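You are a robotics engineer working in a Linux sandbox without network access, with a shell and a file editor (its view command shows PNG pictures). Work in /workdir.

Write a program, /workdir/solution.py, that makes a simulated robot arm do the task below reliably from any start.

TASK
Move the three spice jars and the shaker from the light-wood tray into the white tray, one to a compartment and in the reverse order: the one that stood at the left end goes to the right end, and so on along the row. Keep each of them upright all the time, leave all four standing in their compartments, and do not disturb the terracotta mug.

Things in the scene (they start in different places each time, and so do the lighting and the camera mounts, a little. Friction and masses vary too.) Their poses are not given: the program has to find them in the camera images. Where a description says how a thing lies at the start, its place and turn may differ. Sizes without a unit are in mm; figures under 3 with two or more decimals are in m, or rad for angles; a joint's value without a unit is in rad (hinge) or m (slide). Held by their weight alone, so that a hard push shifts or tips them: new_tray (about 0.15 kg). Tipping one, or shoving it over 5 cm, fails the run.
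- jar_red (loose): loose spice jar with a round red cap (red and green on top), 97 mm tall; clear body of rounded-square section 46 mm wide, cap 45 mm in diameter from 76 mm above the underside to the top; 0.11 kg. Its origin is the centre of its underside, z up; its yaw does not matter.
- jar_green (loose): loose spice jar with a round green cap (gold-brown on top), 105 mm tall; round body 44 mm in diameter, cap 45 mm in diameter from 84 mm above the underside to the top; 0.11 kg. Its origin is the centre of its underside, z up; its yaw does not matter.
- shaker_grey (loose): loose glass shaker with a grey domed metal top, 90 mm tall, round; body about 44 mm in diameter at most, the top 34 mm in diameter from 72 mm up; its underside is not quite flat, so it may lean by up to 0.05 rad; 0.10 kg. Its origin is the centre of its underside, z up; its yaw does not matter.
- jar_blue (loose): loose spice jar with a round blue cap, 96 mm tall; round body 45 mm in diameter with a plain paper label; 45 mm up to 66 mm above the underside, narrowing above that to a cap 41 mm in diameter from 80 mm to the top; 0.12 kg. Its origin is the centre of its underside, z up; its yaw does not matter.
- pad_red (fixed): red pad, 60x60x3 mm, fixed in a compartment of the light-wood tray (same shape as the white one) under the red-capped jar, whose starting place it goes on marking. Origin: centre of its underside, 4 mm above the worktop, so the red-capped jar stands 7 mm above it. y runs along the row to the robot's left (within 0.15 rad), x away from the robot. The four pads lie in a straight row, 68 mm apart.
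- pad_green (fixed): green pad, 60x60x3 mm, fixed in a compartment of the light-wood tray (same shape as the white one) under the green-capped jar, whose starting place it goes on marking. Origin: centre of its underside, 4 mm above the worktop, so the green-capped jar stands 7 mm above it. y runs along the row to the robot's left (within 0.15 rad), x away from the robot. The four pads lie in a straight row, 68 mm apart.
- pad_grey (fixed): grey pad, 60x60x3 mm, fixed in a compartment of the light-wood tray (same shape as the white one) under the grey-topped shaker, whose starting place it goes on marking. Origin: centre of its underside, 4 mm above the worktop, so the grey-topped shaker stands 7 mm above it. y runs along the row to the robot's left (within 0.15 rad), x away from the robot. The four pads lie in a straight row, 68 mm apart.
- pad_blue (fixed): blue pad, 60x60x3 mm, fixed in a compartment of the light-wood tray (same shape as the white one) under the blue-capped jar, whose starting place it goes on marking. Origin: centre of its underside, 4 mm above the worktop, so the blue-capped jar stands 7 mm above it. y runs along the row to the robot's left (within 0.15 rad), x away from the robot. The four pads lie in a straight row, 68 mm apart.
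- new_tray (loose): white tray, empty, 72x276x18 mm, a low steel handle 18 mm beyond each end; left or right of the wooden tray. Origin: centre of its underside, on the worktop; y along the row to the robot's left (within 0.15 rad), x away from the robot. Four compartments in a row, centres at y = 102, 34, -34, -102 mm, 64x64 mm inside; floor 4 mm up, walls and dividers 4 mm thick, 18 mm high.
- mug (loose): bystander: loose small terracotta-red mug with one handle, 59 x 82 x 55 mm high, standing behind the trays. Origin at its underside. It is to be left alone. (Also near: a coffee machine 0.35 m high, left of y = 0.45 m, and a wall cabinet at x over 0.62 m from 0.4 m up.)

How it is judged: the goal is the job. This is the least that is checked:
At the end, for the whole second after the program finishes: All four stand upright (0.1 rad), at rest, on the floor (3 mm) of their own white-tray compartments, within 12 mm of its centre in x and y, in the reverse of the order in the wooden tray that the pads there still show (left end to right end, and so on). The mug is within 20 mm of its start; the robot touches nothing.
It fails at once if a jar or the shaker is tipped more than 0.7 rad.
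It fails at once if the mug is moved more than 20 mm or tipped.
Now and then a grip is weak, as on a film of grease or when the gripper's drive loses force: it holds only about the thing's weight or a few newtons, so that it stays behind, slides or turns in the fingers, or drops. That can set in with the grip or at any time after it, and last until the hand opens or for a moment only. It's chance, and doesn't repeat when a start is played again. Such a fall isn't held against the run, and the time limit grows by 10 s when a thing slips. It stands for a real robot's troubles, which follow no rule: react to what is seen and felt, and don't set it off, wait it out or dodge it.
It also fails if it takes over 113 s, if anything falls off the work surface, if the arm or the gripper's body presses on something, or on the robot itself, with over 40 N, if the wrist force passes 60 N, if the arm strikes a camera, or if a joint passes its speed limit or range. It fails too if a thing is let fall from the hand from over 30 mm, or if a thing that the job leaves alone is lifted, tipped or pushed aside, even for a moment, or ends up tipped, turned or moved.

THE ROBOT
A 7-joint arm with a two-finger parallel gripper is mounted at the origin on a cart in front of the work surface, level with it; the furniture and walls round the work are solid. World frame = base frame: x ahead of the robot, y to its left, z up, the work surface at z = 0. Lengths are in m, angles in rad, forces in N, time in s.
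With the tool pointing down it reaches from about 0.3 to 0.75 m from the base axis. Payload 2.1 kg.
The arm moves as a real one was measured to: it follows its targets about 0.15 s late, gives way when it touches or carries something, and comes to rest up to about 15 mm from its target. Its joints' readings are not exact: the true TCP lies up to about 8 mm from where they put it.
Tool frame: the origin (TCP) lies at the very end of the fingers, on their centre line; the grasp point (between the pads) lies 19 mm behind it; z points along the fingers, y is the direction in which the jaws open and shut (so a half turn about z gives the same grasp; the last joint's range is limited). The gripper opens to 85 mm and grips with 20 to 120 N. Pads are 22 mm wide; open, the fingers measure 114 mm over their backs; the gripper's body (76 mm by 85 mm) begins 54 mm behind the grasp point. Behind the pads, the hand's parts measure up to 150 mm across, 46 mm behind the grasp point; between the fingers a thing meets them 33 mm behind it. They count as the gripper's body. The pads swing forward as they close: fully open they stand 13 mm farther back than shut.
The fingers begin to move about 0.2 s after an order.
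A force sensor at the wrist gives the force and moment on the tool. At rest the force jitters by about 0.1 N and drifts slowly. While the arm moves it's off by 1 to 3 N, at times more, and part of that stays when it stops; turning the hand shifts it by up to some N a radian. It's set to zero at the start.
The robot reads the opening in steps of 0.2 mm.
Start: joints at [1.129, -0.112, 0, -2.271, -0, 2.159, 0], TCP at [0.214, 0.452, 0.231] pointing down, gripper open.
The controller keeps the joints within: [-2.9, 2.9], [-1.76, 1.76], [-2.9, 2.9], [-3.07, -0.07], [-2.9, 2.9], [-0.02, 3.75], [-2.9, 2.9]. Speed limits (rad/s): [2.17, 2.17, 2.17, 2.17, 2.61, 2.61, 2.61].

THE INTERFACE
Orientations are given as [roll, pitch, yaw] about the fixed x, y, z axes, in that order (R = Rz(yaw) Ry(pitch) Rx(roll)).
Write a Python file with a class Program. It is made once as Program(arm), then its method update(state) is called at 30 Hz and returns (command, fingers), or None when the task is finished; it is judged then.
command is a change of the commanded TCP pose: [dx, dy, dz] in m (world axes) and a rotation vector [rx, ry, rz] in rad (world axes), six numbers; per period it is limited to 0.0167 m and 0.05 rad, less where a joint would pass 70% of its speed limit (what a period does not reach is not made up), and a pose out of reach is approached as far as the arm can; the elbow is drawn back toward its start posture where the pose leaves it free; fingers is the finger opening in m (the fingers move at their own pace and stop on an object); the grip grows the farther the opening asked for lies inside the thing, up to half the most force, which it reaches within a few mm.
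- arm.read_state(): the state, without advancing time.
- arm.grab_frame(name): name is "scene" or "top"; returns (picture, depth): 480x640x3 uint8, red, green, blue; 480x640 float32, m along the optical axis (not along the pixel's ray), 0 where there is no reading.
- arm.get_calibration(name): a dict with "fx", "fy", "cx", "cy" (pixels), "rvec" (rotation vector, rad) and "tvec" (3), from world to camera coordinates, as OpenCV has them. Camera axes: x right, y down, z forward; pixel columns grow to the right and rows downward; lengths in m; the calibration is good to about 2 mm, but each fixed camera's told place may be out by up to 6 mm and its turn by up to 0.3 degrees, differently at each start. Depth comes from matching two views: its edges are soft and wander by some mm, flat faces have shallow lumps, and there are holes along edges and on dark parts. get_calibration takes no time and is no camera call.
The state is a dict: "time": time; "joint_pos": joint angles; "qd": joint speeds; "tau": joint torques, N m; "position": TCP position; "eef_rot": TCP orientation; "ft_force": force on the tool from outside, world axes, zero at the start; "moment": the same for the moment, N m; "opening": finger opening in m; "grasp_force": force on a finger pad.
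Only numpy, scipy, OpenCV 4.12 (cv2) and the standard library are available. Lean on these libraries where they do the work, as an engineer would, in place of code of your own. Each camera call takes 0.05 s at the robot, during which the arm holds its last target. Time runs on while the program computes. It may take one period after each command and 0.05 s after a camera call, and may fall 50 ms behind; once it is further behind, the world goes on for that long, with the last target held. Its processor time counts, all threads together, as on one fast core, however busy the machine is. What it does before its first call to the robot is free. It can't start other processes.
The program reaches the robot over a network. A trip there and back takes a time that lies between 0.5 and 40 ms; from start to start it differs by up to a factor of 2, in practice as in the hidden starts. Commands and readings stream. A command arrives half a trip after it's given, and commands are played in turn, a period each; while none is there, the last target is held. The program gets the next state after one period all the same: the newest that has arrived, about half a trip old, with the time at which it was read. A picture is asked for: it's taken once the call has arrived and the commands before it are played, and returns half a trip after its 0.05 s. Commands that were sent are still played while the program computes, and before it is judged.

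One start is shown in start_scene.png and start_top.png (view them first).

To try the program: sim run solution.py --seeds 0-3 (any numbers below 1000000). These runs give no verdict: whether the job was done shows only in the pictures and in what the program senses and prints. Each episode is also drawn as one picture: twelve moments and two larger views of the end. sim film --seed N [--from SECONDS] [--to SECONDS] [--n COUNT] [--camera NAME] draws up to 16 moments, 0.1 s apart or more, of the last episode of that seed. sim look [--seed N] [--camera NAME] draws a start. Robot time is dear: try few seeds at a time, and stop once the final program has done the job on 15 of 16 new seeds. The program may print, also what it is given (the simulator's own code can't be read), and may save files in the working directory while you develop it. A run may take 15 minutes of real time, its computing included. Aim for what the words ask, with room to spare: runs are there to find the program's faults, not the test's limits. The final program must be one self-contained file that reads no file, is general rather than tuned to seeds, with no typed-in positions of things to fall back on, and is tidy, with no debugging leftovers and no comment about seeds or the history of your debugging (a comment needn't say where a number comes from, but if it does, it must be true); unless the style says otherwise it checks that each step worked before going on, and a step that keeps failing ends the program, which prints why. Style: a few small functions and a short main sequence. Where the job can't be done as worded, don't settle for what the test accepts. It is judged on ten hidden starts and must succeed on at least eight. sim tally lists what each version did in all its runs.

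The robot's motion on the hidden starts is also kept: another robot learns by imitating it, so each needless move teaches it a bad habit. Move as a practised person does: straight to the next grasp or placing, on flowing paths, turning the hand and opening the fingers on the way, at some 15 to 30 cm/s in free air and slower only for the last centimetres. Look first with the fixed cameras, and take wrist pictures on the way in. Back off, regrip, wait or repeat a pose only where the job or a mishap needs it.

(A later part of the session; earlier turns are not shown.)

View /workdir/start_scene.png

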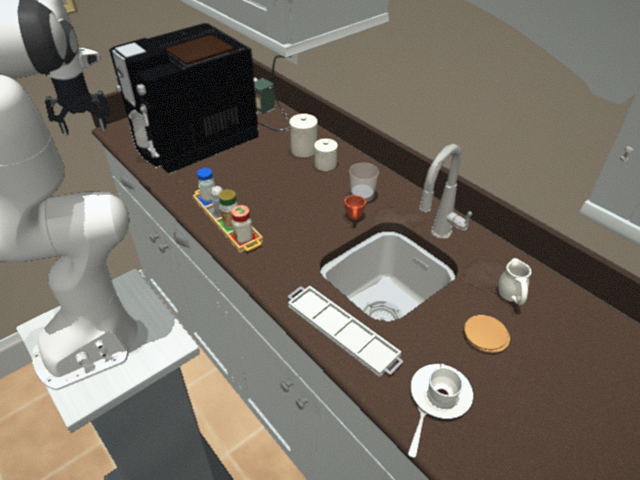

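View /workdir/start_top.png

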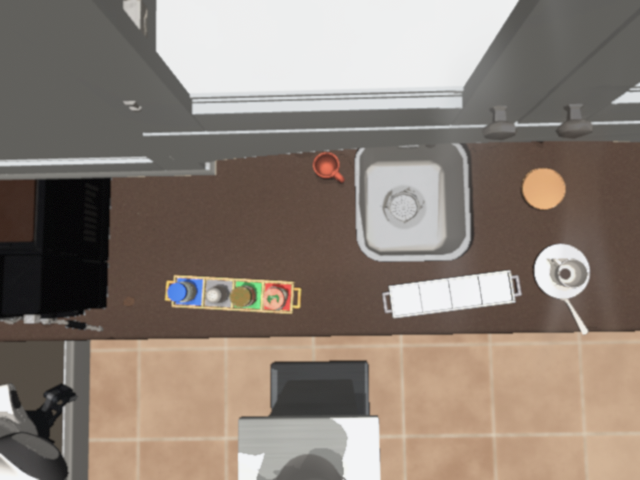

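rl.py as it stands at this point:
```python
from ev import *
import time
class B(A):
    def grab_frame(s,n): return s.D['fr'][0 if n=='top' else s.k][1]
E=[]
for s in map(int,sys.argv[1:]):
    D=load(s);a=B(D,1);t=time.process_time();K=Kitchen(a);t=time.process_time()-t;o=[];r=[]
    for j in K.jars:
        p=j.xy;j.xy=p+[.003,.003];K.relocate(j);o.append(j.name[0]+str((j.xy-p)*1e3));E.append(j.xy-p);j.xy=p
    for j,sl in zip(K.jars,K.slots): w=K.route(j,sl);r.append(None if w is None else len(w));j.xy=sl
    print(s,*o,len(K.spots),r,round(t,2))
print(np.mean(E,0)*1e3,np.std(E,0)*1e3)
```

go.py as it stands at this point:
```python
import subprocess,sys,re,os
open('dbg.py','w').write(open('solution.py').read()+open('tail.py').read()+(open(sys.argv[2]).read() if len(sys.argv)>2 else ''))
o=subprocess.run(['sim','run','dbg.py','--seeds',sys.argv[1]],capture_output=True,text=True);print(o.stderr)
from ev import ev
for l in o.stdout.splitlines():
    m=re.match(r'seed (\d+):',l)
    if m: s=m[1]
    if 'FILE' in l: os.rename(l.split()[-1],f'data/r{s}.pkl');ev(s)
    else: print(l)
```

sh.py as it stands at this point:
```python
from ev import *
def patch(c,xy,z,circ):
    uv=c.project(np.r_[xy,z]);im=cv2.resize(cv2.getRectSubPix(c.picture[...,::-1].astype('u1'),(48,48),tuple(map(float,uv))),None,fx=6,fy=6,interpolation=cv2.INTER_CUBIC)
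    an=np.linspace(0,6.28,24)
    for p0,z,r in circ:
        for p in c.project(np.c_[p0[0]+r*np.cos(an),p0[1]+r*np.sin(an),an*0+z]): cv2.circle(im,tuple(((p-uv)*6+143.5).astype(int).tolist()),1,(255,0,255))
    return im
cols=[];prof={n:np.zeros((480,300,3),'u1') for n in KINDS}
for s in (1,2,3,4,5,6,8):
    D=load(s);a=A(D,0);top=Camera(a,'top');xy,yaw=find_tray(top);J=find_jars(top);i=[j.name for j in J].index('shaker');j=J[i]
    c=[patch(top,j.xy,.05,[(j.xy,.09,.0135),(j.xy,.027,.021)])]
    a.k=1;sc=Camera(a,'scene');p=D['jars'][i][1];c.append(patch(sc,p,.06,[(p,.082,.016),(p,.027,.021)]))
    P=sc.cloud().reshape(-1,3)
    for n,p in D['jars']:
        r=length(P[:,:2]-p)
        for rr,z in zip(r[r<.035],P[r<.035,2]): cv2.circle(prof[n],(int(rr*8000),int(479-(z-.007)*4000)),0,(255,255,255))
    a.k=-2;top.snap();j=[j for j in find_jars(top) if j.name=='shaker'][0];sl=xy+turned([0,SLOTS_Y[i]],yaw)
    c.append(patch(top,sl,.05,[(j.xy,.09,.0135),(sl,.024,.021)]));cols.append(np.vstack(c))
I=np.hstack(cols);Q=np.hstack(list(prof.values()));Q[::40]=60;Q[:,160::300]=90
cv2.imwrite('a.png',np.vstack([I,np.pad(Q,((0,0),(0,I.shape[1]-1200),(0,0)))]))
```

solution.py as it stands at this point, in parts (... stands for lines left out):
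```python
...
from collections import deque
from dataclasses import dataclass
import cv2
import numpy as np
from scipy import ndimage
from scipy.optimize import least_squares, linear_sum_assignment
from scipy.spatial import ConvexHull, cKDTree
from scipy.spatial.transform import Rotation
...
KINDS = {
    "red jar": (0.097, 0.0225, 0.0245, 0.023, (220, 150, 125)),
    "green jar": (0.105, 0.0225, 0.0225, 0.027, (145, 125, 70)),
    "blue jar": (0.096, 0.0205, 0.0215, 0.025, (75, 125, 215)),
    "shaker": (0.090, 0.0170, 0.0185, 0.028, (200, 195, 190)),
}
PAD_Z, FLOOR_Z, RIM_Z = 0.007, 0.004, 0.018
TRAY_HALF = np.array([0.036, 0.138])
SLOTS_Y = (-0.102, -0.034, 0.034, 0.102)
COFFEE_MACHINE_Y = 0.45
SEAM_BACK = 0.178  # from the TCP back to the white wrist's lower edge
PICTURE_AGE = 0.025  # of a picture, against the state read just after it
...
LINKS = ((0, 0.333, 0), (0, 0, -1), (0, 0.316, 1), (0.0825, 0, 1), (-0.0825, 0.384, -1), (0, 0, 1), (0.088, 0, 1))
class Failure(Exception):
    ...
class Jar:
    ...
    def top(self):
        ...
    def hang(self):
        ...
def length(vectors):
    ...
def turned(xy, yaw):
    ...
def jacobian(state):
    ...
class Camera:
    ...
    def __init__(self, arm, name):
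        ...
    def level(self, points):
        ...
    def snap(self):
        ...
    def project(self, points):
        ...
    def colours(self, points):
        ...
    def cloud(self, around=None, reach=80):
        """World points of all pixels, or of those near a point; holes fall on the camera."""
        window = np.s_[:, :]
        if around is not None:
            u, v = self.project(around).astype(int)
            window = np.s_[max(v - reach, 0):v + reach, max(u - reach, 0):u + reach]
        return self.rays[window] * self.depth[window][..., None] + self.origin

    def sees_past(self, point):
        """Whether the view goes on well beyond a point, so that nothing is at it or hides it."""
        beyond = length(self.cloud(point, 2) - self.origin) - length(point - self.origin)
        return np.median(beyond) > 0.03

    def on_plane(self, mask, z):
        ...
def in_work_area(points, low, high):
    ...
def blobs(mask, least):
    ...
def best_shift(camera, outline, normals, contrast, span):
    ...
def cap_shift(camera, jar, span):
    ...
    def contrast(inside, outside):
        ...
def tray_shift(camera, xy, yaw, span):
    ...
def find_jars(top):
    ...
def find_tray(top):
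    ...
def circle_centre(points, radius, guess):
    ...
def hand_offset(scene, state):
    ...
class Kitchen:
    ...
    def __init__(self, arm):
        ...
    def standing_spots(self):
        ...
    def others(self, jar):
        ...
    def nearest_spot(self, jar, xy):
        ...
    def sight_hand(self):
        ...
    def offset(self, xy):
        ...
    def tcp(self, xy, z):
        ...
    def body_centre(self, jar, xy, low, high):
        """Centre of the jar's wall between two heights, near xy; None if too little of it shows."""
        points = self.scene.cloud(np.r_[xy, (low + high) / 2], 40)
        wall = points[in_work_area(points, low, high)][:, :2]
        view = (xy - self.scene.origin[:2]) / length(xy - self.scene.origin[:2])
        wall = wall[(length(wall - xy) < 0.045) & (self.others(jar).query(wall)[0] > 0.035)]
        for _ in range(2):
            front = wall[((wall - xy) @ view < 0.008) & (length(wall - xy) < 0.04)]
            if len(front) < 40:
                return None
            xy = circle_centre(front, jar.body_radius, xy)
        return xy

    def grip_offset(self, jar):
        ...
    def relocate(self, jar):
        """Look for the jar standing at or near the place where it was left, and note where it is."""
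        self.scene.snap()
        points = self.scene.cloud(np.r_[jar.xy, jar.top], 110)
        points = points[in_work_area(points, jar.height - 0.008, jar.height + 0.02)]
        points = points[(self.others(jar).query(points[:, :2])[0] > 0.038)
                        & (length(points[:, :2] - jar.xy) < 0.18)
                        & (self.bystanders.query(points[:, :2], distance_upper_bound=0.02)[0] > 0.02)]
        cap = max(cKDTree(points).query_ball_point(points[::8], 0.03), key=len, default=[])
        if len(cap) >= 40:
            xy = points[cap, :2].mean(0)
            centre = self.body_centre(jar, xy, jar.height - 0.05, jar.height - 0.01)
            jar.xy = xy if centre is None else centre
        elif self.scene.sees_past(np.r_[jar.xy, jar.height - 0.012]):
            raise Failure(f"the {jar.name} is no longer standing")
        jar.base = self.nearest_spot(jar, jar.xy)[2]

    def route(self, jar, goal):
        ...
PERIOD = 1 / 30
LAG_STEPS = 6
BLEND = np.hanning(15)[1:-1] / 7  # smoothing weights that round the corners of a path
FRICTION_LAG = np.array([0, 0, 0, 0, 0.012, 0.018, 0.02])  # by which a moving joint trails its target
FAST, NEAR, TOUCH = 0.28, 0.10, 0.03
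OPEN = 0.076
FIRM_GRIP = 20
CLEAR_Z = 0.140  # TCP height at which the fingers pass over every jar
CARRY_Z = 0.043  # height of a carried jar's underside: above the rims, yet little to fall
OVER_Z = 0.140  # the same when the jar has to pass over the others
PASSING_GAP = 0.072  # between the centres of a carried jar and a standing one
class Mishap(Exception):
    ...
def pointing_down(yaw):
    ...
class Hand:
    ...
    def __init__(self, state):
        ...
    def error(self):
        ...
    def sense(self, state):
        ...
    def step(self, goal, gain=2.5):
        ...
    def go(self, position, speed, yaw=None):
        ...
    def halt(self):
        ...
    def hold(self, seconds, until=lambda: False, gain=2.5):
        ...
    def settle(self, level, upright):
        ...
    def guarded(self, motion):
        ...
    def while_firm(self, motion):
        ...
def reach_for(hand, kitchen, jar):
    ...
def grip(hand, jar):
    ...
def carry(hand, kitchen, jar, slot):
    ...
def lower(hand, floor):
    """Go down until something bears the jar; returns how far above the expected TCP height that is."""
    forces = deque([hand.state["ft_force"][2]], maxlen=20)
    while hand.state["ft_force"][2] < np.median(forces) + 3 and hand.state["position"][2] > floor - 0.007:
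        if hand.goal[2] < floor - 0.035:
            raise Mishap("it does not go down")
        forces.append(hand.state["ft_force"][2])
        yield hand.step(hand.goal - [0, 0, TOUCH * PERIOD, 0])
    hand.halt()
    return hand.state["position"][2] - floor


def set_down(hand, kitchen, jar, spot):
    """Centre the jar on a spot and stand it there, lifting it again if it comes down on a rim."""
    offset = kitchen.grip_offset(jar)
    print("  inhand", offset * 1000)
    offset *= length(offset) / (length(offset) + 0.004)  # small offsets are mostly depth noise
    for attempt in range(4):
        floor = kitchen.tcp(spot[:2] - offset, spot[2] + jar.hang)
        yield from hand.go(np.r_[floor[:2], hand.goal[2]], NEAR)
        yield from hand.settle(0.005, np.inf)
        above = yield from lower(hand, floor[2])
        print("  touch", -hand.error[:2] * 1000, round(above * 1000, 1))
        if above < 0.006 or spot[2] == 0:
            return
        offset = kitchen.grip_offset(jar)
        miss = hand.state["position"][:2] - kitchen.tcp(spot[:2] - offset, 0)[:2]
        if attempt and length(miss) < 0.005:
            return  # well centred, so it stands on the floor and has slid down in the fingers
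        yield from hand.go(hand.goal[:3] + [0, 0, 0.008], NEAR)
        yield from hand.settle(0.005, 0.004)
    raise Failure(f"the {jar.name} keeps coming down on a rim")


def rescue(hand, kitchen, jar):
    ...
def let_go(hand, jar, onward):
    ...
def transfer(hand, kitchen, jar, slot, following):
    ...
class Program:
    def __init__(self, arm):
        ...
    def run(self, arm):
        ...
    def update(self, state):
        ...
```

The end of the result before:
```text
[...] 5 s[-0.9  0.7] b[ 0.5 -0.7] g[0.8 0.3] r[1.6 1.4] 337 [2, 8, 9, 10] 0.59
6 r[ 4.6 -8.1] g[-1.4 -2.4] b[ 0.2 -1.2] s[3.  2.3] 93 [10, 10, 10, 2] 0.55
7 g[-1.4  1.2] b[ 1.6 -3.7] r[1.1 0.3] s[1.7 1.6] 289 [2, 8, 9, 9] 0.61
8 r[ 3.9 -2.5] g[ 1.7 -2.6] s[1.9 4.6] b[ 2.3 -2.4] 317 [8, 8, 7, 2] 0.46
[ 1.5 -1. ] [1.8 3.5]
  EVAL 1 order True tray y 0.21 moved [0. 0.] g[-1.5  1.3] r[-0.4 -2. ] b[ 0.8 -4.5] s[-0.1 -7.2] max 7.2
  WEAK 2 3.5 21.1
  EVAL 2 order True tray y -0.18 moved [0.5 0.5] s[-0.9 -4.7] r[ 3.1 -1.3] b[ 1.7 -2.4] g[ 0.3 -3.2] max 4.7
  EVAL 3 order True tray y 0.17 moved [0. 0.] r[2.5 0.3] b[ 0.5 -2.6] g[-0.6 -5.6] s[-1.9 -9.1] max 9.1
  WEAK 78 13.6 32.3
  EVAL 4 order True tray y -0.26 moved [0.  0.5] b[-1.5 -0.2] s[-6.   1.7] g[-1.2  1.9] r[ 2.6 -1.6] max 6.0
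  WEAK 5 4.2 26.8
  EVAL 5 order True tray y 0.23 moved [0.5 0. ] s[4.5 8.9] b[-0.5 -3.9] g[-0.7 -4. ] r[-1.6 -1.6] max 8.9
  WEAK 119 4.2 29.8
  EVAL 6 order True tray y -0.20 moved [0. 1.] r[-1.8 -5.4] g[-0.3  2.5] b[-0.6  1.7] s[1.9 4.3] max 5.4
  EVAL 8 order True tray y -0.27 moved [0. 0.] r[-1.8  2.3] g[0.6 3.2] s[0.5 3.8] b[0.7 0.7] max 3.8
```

```bash
cd /workdir; cat > ed.py <<'E'
s=open('solution.py').read()
def rep(a,b):
    global s
    assert s.count(a)==1,a
    s=s.replace(a,b); open('solution.py','w').write(s)
def between(a,b,t):
    i=s.index(a);j=s.index(b,i);rep(s[i:j],t)
E
python3 - <<'E'
from ed import *
between("        wall = points[in_work_area(points, low","        for _ in range(2)",'''        wall = points[in_work_area(points, low, high) & (length(points[..., :2] - xy) < 0.045)]
        # Depth is smeared where the line of sight grazes a jar in front.
        sight = wall + np.linspace(0, 0.12, 15)[:, None, None] * (self.scene.origin - wall)
        grazed = [(length(sight[..., :2] - other.xy) < 0.033) & (sight[..., 2] < other.top + 0.004)
                  for other in self.jars if other is not jar]
        wall = wall[~np.any(grazed, axis=(0, 1)), :2]
        view = (xy - self.scene.origin[:2]) / length(xy - self.scene.origin[:2])
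''')
E
python3 rl.py 1 2 3 4 5 6 7 8
python3 - <<'E'
from ed import *
rep('''            xy = points[cap, :2].mean(0)
''','''            cap = points[cap]
            xy = cap[cap[:, 2] > np.percentile(cap[:, 2], 90) - 0.007, :2].mean(0)
''')
rep("xy if centre is None else centre","xy if centre is None else xy")
E
python3 rl.py 1 2 3 4 5 6 7 8;  sed -i 's/xy if centre is None else xy/xy if centre is None else (xy + centre) \/ 2/' solution.py; python3 rl.py 1 2 3 4 5 6 7 8
```

```text
1 g[ 2.3 -1.3] r[ 2.4 -4.5] b[ 4.7 -1.8] s[ 2.6 -1.2] 317 [2, 8, 9, 10] 0.59
2 s[3. 3.] r[ 0.7 -1.1] b[-3.5 -4.6] g[-0.1  4.3] 166 [10, 10, 8, 2] 0.55
3 r[-0.9  2.5] b[4.  0.1] g[-0.2  0.8] s[-0.1 -0.4] 221 [2, 9, 10, 11] 0.44
4 b[-5.5 -4.7] s[-4.2 -7.2] g[ 2.9 -0.1] r[-0.1  0.8] 226 [11, 9, 8, 2] 0.45
5 s[-1.4  2. ] b[ 0.4 -0.6] g[0.7 1.6] r[1.6 1.4] 337 [2, 8, 9, 10] 0.53
6 r[ 4.2 -6.1] g[-2.2 -0.1] b[0.2 1.7] s[3.  2.3] 93 [10, 10, 10, 2] 0.51
7 g[-2.1  2.2] b[ 1.8 -4.3] r[1.1 0.4] s[1.7 1.6] 289 [2, 8, 9, 9] 0.48
8 r[ 4.  -3.2] g[ 2.4 -2.4] s[1.2 5.4] b[ 2.3 -2.4] 317 [8, 8, 7, 2] 0.55
[ 0.8 -0.5] [2.4 3. ]
1 g[-2.7 -6.7] r[-3.2 -1.9] b[-1.5 -5.5] s[-4.8 -3.7] 317 [2, 8, 9, 10] 0.57
2 s[3. 3.] r[ -6.2 -10.7] b[-3.2 -5.2] g[-3.4 -1. ] 166 [10, 10, 8, 2] 0.67
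3 r[-6.3 -6.5] b[-2.1 -3.8] g[-7.2 -5.5] s[-6.3 -4.2] 221 [2, 9, 10, 11] 0.57
4 b[-4.2 -3.2] s[-3.9 -9.3] g[-2.3 -4.6] r[-4.6 -6.1] 226 [11, 9, 8, 2] 0.49
5 s[-5.  -6.5] b[-1.6 -3.9] g[-3.  -3.9] r[-5.4 -0.9] 337 [2, 8, 9, 10] 0.53
6 r[-1.9 -6.9] g[-5.9 -5.3] b[-7. -3.] s[-5.1 -4.6] 93 [10, 10, 10, 2] 0.47
7 g[-1.6 -3.9] b[-4.2 -5.1] r[-5.8 -3.5] s[-3.3 -4.3] 289 [2, 8, 9, 9] 0.49
8 r[-1.5 -7.1] g[-2.4 -5.7] s[-5.6 -4.2] b[-3.8 -9.4] 317 [8, 8, 7, 2] 0.62
[-3.8 -4.8] [2.1 2.6]
1 g[-0.2 -4. ] r[-0.4 -3.2] b[ 1.6 -3.7] s[-1.1 -2.4] 317 [2, 8, 9, 10] 0.4
2 s[3. 3.] r[-2.7 -5.9] b[-3.2 -5.2] g[-1.8  1.6] 166 [10, 10, 8, 2] 0.53
3 r[-3.6 -2. ] b[ 0.9 -1.8] g[-3.7 -2.3] s[-3.2 -2.3] 221 [2, 9, 10, 11] 0.73
4 b[-4.2 -3.2] s[-3.9 -9.3] g[ 0.3 -2.3] r[-2.3 -2.7] 226 [11, 9, 8, 2] 0.49
5 s[-3.2 -2.2] b[-0.6 -2.3] g[-1.1 -1.2] r[-1.9  0.2] 337 [2, 8, 9, 10] 0.56
6 r[ 1.2 -6.5] g[-4.1 -2.7] b[-3.4 -0.6] s[-1.1 -1.2] 93 [10, 10, 10, 2] 0.61
7 g[-1.8 -0.8] b[-1.2 -4.7] r[-2.4 -1.5] s[-0.8 -1.3] 289 [2, 8, 9, 9] 0.63
8 r[ 1.2 -5.1] g[ 0. -4.] s[-2.2  0.6] b[-0.7 -5.9] 317 [8, 8, 7, 2] 0.56
[-1.5 -2.7] [1.8 2.4]
```

```bash
cd /workdir; python3 - <<'E'
from ed import *
rep('''- 0.007, :2].mean(0)
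''','''- 0.007, :2].mean(0)
            xy = xy + 0.006 * self.scene.bearing(xy)  # the cap's far edge is missing in the depth image
''')
rep("(xy - self.scene.origin[:2]) / length(xy - self.scene.origin[:2])","self.scene.bearing(xy)")
rep("    def sees_past(",'''    def bearing(self, xy):
        return (xy - self.origin[:2]) / length(xy - self.origin[:2])

    def sees_past(''')
E
python3 go.py 9-16 | grep -v -e drawn -e printed:
```

```text

seed 9: ran (35.9 s, 0.23 s of it while the program computed)
  peaks (forces smoothed over 0.04 s; joint_speed as a share of its limit): {'wrist_N': 7.19, 'joint_speed': 0.39}
      inhand [-2.2  1.8]
      touch [2.1 0.1] -0.9
    red jar 8.3 [1.1 1.7]
      inhand [-1.9 -3. ]
      touch [1.2 0.4] -2.9
    shaker 15.5583 [2.1 1.8]
      inhand [-2.4 -1.6]
      touch [1.8 0.4] -2.4
    blue jar 23.5833 [ 4.6 -4.3]
      inhand [-1.  -2.9]
      touch [1.1 0.1] 1.0
    green jar 32.1667 [ 3.4 -3.8]
    all four stand in the white tray
    END 32.2
  EVAL 9 order True tray y 0.17 moved [ 0.  -0.5] r[2.5 0.6] s[1.  1.2] b[ 2.1 -1.9] g[ 0.3 -3.4] max 3.4
seed 10: ran (37.63 s, 0.22 s of it while the program computed)
  peaks (forces smoothed over 0.04 s; joint_speed as a share of its limit): {'wrist_N': 7.28, 'joint_speed': 0.36}
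      inhand [-0.4 -1.4]
      touch [ 1.6 -1.7] -2.4
    blue jar 9.7667 [ 3.6 -3. ]
      inhand [-0.5  0.5]
      touch [ 2.3 -0.7] -1.2
    green jar 18.6917 [ 3.5 -1.1]
      inhand [-3.8  1.8]
      touch [ 1.2 -0.7] -2.1
    red jar 26.8167 [1.2 0.4]
      inhand [-1.3 -2.2]
      touch [ 0.3 -0.2] -3.0
    shaker 34.1083 [0.7 1.4]
    all four stand in the white tray
    END 34.1
  WEAK 37 24.5 25.8
  EVAL 10 order True tray y -0.30 moved [0.  0.5] b[ 1.5 -4.2] g[ 2.9 -0.3] r[ 1.7 -3.2] s[ 6.  11.8] max 11.8
seed 11: ran (39.98 s, 0.27 s of it while the program computed)
  peaks (forces smoothed over 0.04 s; joint_speed as a share of its limit): {'wrist_N': 7.71, 'joint_speed': 0.32}
      inhand [-0.6 -1.6]
      touch [1.3 0.3] -1.4
    blue jar 8.9333 [ 3.3 -0.1]
    red jar: the grip is weak, setting it down 12.5667 [438.8 238.6   7. ]
      inhand [-3.2 -6.2]
      touch [ 0.2 -0.2] -6.9
    red jar 14.9917 [ -0.7 500.3]
      inhand [-0.5  4.4]
      touch [ 1.5 -0.9] -0.5
    red jar 22.0167 [2.5 4. ]
      inhand [ 1.9 -3.8]
      touch [ 1.3 -0.7] -0.5
    shaker 30.0083 [ 3.3 -2.8]
      inhand [-0.6  2.4]
      touch [ 2.8 -0.7] -1.0
    green jar 36.5667 [2.2 0.6]
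    all four stand in the white tray
    END 36.6
  WEAK 40 12.6 14.0
  EVAL 11 order True tray y -0.23 moved [0.5 0. ] b[1.3 3.2] r[2.4 6.1] s[0.5 1.4] g[0.1 2.6] max 6.1
seed 12: ran (37.18 s, 0.2 s of it while the program computed)
  peaks (forces smoothed over 0.04 s; joint_speed as a share of its limit): {'wrist_N': 7.24, 'joint_speed': 0.38}
      inhand [-1.7  0.1]
      touch [ 0.5 -0.4] -0.6
    red jar 8.425 [ 1.1 -1. ]
      inhand [ 1.4 -4.1]
      touch [-0.5  0. ] -2.1
    green jar 15.5583 [-0.8 -3.7]
      inhand [-2.2 -4.7]
      touch [-1.1 -0.3] -2.6
    shaker 24.1833 [-8.1 -7.4]
      inhand [-0.4 -5.5]
      touch [-1.4 -0.9] -3.0
    blue jar 33.4417 [-1.4 -1.3]
    all four stand in the white tray
    END 33.4
  WEAK 34 6.2 7.4
  EVAL 12 order True tray y 0.18 moved [-0.5 -0.5] r[ 2.1 -0.4] g[-0.2 -1.3] s[ 2.6 -5.2] b[-0.3 -2.5] max 5.2
seed 13: ran (36.78 s, 0.31 s of it while the program computed)
  peaks (forces smoothed over 0.04 s; joint_speed as a share of its limit): {'wrist_N': 7.19, 'joint_speed': 0.42}
      inhand [-1.   0.5]
      touch [1.1 0.6] -2.5
    red jar 8.2833 [-1.6 -2.1]
      inhand [-2.3 -2.9]
      touch [-0.8 -0.1] -2.6
    green jar 15.3083 [-3.9 -2.6]
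      inhand [0. 0.]
      touch [1.2 0.1] -2.9
    shaker 23.8 [ -0.8 -10.4]
      inhand [-2.9 -5.3]
      touch [ 2.1 -0.6] -3.3
    blue jar 32.9583 [ 2.1 -0.7]
    all four stand in the white tray
    END 33.0
  EVAL 13 order True tray y 0.20 moved [ 0.  -0.5] r[0.4 2. ] g[-2.2 -1.3] s[-0.7 -5.6] b[2.7 1. ] max 5.6
seed 14: ran (37.18 s, 0.17 s of it while the program computed)
  peaks (forces smoothed over 0.04 s; joint_speed as a share of its limit): {'wrist_N': 7.18, 'joint_speed': 0.4}
      inhand [-4.   2.7]
      touch [ 1.2 -0.4] -3.3
    red jar 8.6083 [ 1.3 -2. ]
      inhand [-1.4 -4.8]
      touch [0.9 0.1] -3.3
    shaker 16.2 [1.6 2.8]
      inhand [-1.  -3.9]
      touch [1.5 0.3] -4.1
    green jar 24.2917 [ 2.1 -3. ]
      inhand [-2.1 -6.7]
      touch [ 1.6 -0. ] -3.7
    blue jar 33.55 [ 6.1 -2.4]
    all four stand in the white tray
    END 33.5
  EVAL 14 order True tray y 0.13 moved [ 0.  -1.5] r[2. 2.] s[3.  1.5] g[1.1 0.9] b[1. 4.] max 4.0
seed 15: ran (37.36 s, 0.22 s of it while the program computed)
  peaks (forces smoothed over 0.04 s; joint_speed as a share of its limit): {'wrist_N': 7.42, 'joint_speed': 0.32}
      inhand [-3.5 -1.7]
      touch [ 1.4 -0.7] -4.6
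    shaker 9.45 [ 1.4 -0. ]
      inhand [-0.7  1.1]
      touch [ 1.6 -0.8] -4.3
    red jar 18.675 [ 3.4 -2.5]
      inhand [-2.3 -0.5]
      touch [ 1.3 -0.8] -3.7
    blue jar 27.0 [1.8 0.9]
      inhand [-0.8 -1.7]
      touch [ 1.6 -0.8] -3.8
    green jar 33.925 [ 1.6 -0.9]
    all four stand in the white tray
    END 33.9
  WEAK 38 31.6 32.9
  EVAL 15 order True tray y -0.29 moved [0. 0.] s[4.5 5.3] r[2.8 2.2] b[2.6 3.9] g[0.4 1.3] max 5.3
seed 16: ran (38.4 s, 0.22 s of it while the program computed)
  peaks (forces smoothed over 0.04 s; joint_speed as a share of its limit): {'wrist_N': 8.84, 'joint_speed': 0.41}
      inhand [-0.8  1.3]
      touch [0.8 0.5] -2.5
    shaker 9.075 [1.6 4.7]
      inhand [-1.3 -4.2]
      touch [1.6 0.3] -1.7
    blue jar 16.775 [2.6 1.6]
      inhand [ 2.4 -3. ]
      touch [0.6 0.2] -2.0
    green jar 25.2 [ 1.4 -1.6]
      inhand [-1.9 -3.7]
      touch [1.3 0.4] -2.4
    red jar 34.725 [ 2.2 -5.3]
    all four stand in the white tray
    END 34.7
  EVAL 16 order True tray y 0.16 moved [ 0.  -0.5] s[1.1 1.2] b[1.9 1.2] g[-2.2  0.5] r[2. 1.] max 2.2
8 run
```

```bash
cd /workdir; sed -i 's/for s in (1,2,3,4,5,6,8)/for s in (9,10,11,12,13,15,16)/' sh.py; python3 sh.py; python3 - <<'E'
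from ed import *
between("    offset = kitchen.grip_offset(jar)\n    print","    for attempt",'''    # The jaws centre the jar across the row; along it, small offsets are mostly depth noise.
    along = turned([0, 1], hand.goal[3])
    seen = kitchen.grip_offset(jar) @ along
    print("  inhand", round(seen * 1000, 1))
    offset = along * seen * abs(seen) / (abs(seen) + 0.003)
''')
rep("floor - 0.007","floor - 0.008");rep("< 0.011:","< 0.013:")
E
cat > inj.py <<'E'

_go=Kitchen.grip_offset; _n={}
def _g(s,j):
    i=s.jars.index(j); _n[i]=_n.get(i,0)+1
    return _go(s,j)+(np.array([0,.017*(i-2)]) if i in(1,3) and _n[i]==1 else 0)
Kitchen.grip_offset=_g
_sn=Hand.sense; _w={'n':0,'t':None}
def _s(s,st):
    if s.held_width and _w['t'] is None: _w['t']=st['time'];_w['n']+=1
    if not s.held_width: _w['t']=None
    if _w['t'] and st['time']-_w['t']>{1:1.2,4:1.5}.get(_w['n'],99): st=dict(st,grasp_force=10)
    _sn(s,st)
Hand.sense=_s
E
python3 go.py 17-19 inj.py | grep -v printed:
```

View /workdir/a.png

```text

seed 17: ran (54.55 s, 0.27 s of it while the program computed)
  peaks (forces smoothed over 0.04 s; joint_speed as a share of its limit): {'wrist_N': 10.05, 'joint_speed': 0.34}
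    red jar: the grip is weak, setting it down 4.6833 [429.2  77.4   0. ]
      inhand -3.2
      touch [-0.5 -0.1] -2.3
    red jar 8.1667 [ -4.6 496.9]
      inhand 4.9
      touch [ 2.6 -0.9] -0.4
    red jar 15.0917 [4.5 1.7]
      inhand -30.4
      touch [-1.7  2.9] 9.9
      touch [ 2.  -1.2] -1.6
    green jar 26.8333 [ 5.1 -3.4]
    shaker: the grip is weak, setting it down 31.4667 [ 439.2 -122.6    0. ]
      inhand 7.4
      touch [0.1 0.1] -2.0
    shaker 34.8833 [  8.1 159. ]
      inhand 3.9
      touch [ 0.8 -0.6] -0.7
    shaker 40.975 [0.8 0.6]
      inhand 16.4
      touch [ 0. -0.] 10.0
      touch [-2.4  1.4] -1.7
    blue jar 50.9833 [-0.4  1.5]
    all four stand in the white tray
    END 51.0
  EVAL 17 order True tray y -0.32 moved [0.  0.5] r[ 3.5 -1.7] g[ 4.7 -4.9] s[2.8 4. ] b[-2.4  1.8] max 4.9
seed 18: ran (54.77 s, 0.24 s of it while the program computed)
  peaks (forces smoothed over 0.04 s; joint_speed as a share of its limit): {'wrist_N': 9.87, 'joint_speed': 0.39}
    green jar: the grip is weak, setting it down 5.4417 [447.5 -40.5   0. ]
      inhand 3.3
      touch [-0.1 -0.2] -2.3
    green jar 8.6917 [-35.7 -95.1]
      inhand -1.0
      touch [2.2 0.3] -1.2
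    green jar 14.25 [ 0.7 -0.7]
      inhand -18.8
      touch [1.3 0.6] 9.6
      touch [-1.9 -0.7] -2.6
    red jar 24.5583 [ 1.3 -3.7]
    blue jar: the grip is weak, setting it down 29.1667 [407.5 -70.5   0. ]
      inhand -4.6
      touch [ 0.5 -0.1] -2.7
    blue jar 32.35 [ -69.8 -265.3]
      inhand -4.0
      touch [1.1 0.5] -1.6
    blue jar 38.8083 [ 3.6 -5.2]
      inhand 12.7
      touch [-0.6 -1.9] 7.1
      touch [1.8 0.4] -3.2
    shaker 50.9833 [2.1 6.7]
    all four stand in the white tray
    END 51.0
  EVAL 18 order True tray y 0.17 moved [0. 0.] g[ 1.2 -4. ] r[-1.4 -1.9] b[-0.5 -2. ] s[ 5.3 -6.3] max 6.3
seed 19: ran (46.95 s, 0.29 s of it while the program computed)
  peaks (forces smoothed over 0.04 s; joint_speed as a share of its limit): {'wrist_N': 10.31, 'joint_speed': 0.36}
    blue jar: the grip is weak, setting it down 5.3417 [400.  114.3   4. ]
      inhand -0.8
      touch [ 0.1 -0.3] -2.8
    blue jar 8.6917 [-4.2  0.6]
      inhand -21.5
      touch [0.9 0.3] 9.1
      touch [-1.4 -0.6] -2.8
    green jar 19.0417 [-1.2 -2.6]
      inhand 0.2
      touch [-0.7 -0.2] -2.8
    red jar 27.0333 [-0.9 -3.9]
    shaker: the grip is weak, setting it down 32.0 [487.7  12.2   0. ]
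      inhand 17.3
      touch [ 0.3 -0. ] -2.2
    shaker 36.2583 [  87.1 -323.9]
      inhand 1.8
      touch [-1.3 -0.9] -1.4
    shaker 43.1833 [-1.3 -1.5]
    all four stand in the white tray
    END 43.2
  EVAL 19 order True tray y 0.22 moved [0. 0.] b[-0.5 -1.5] g[-0.1  1. ] r[-2.1 -2.7] s[-0.2 -6.1] max 6.1
seed 17 drawn, picture: /workdir/pics/film_27_17.png
seed 18 drawn, picture: /workdir/pics/film_27_18.png
seed 19 drawn, picture: /workdir/pics/film_27_19.png
3 run
```

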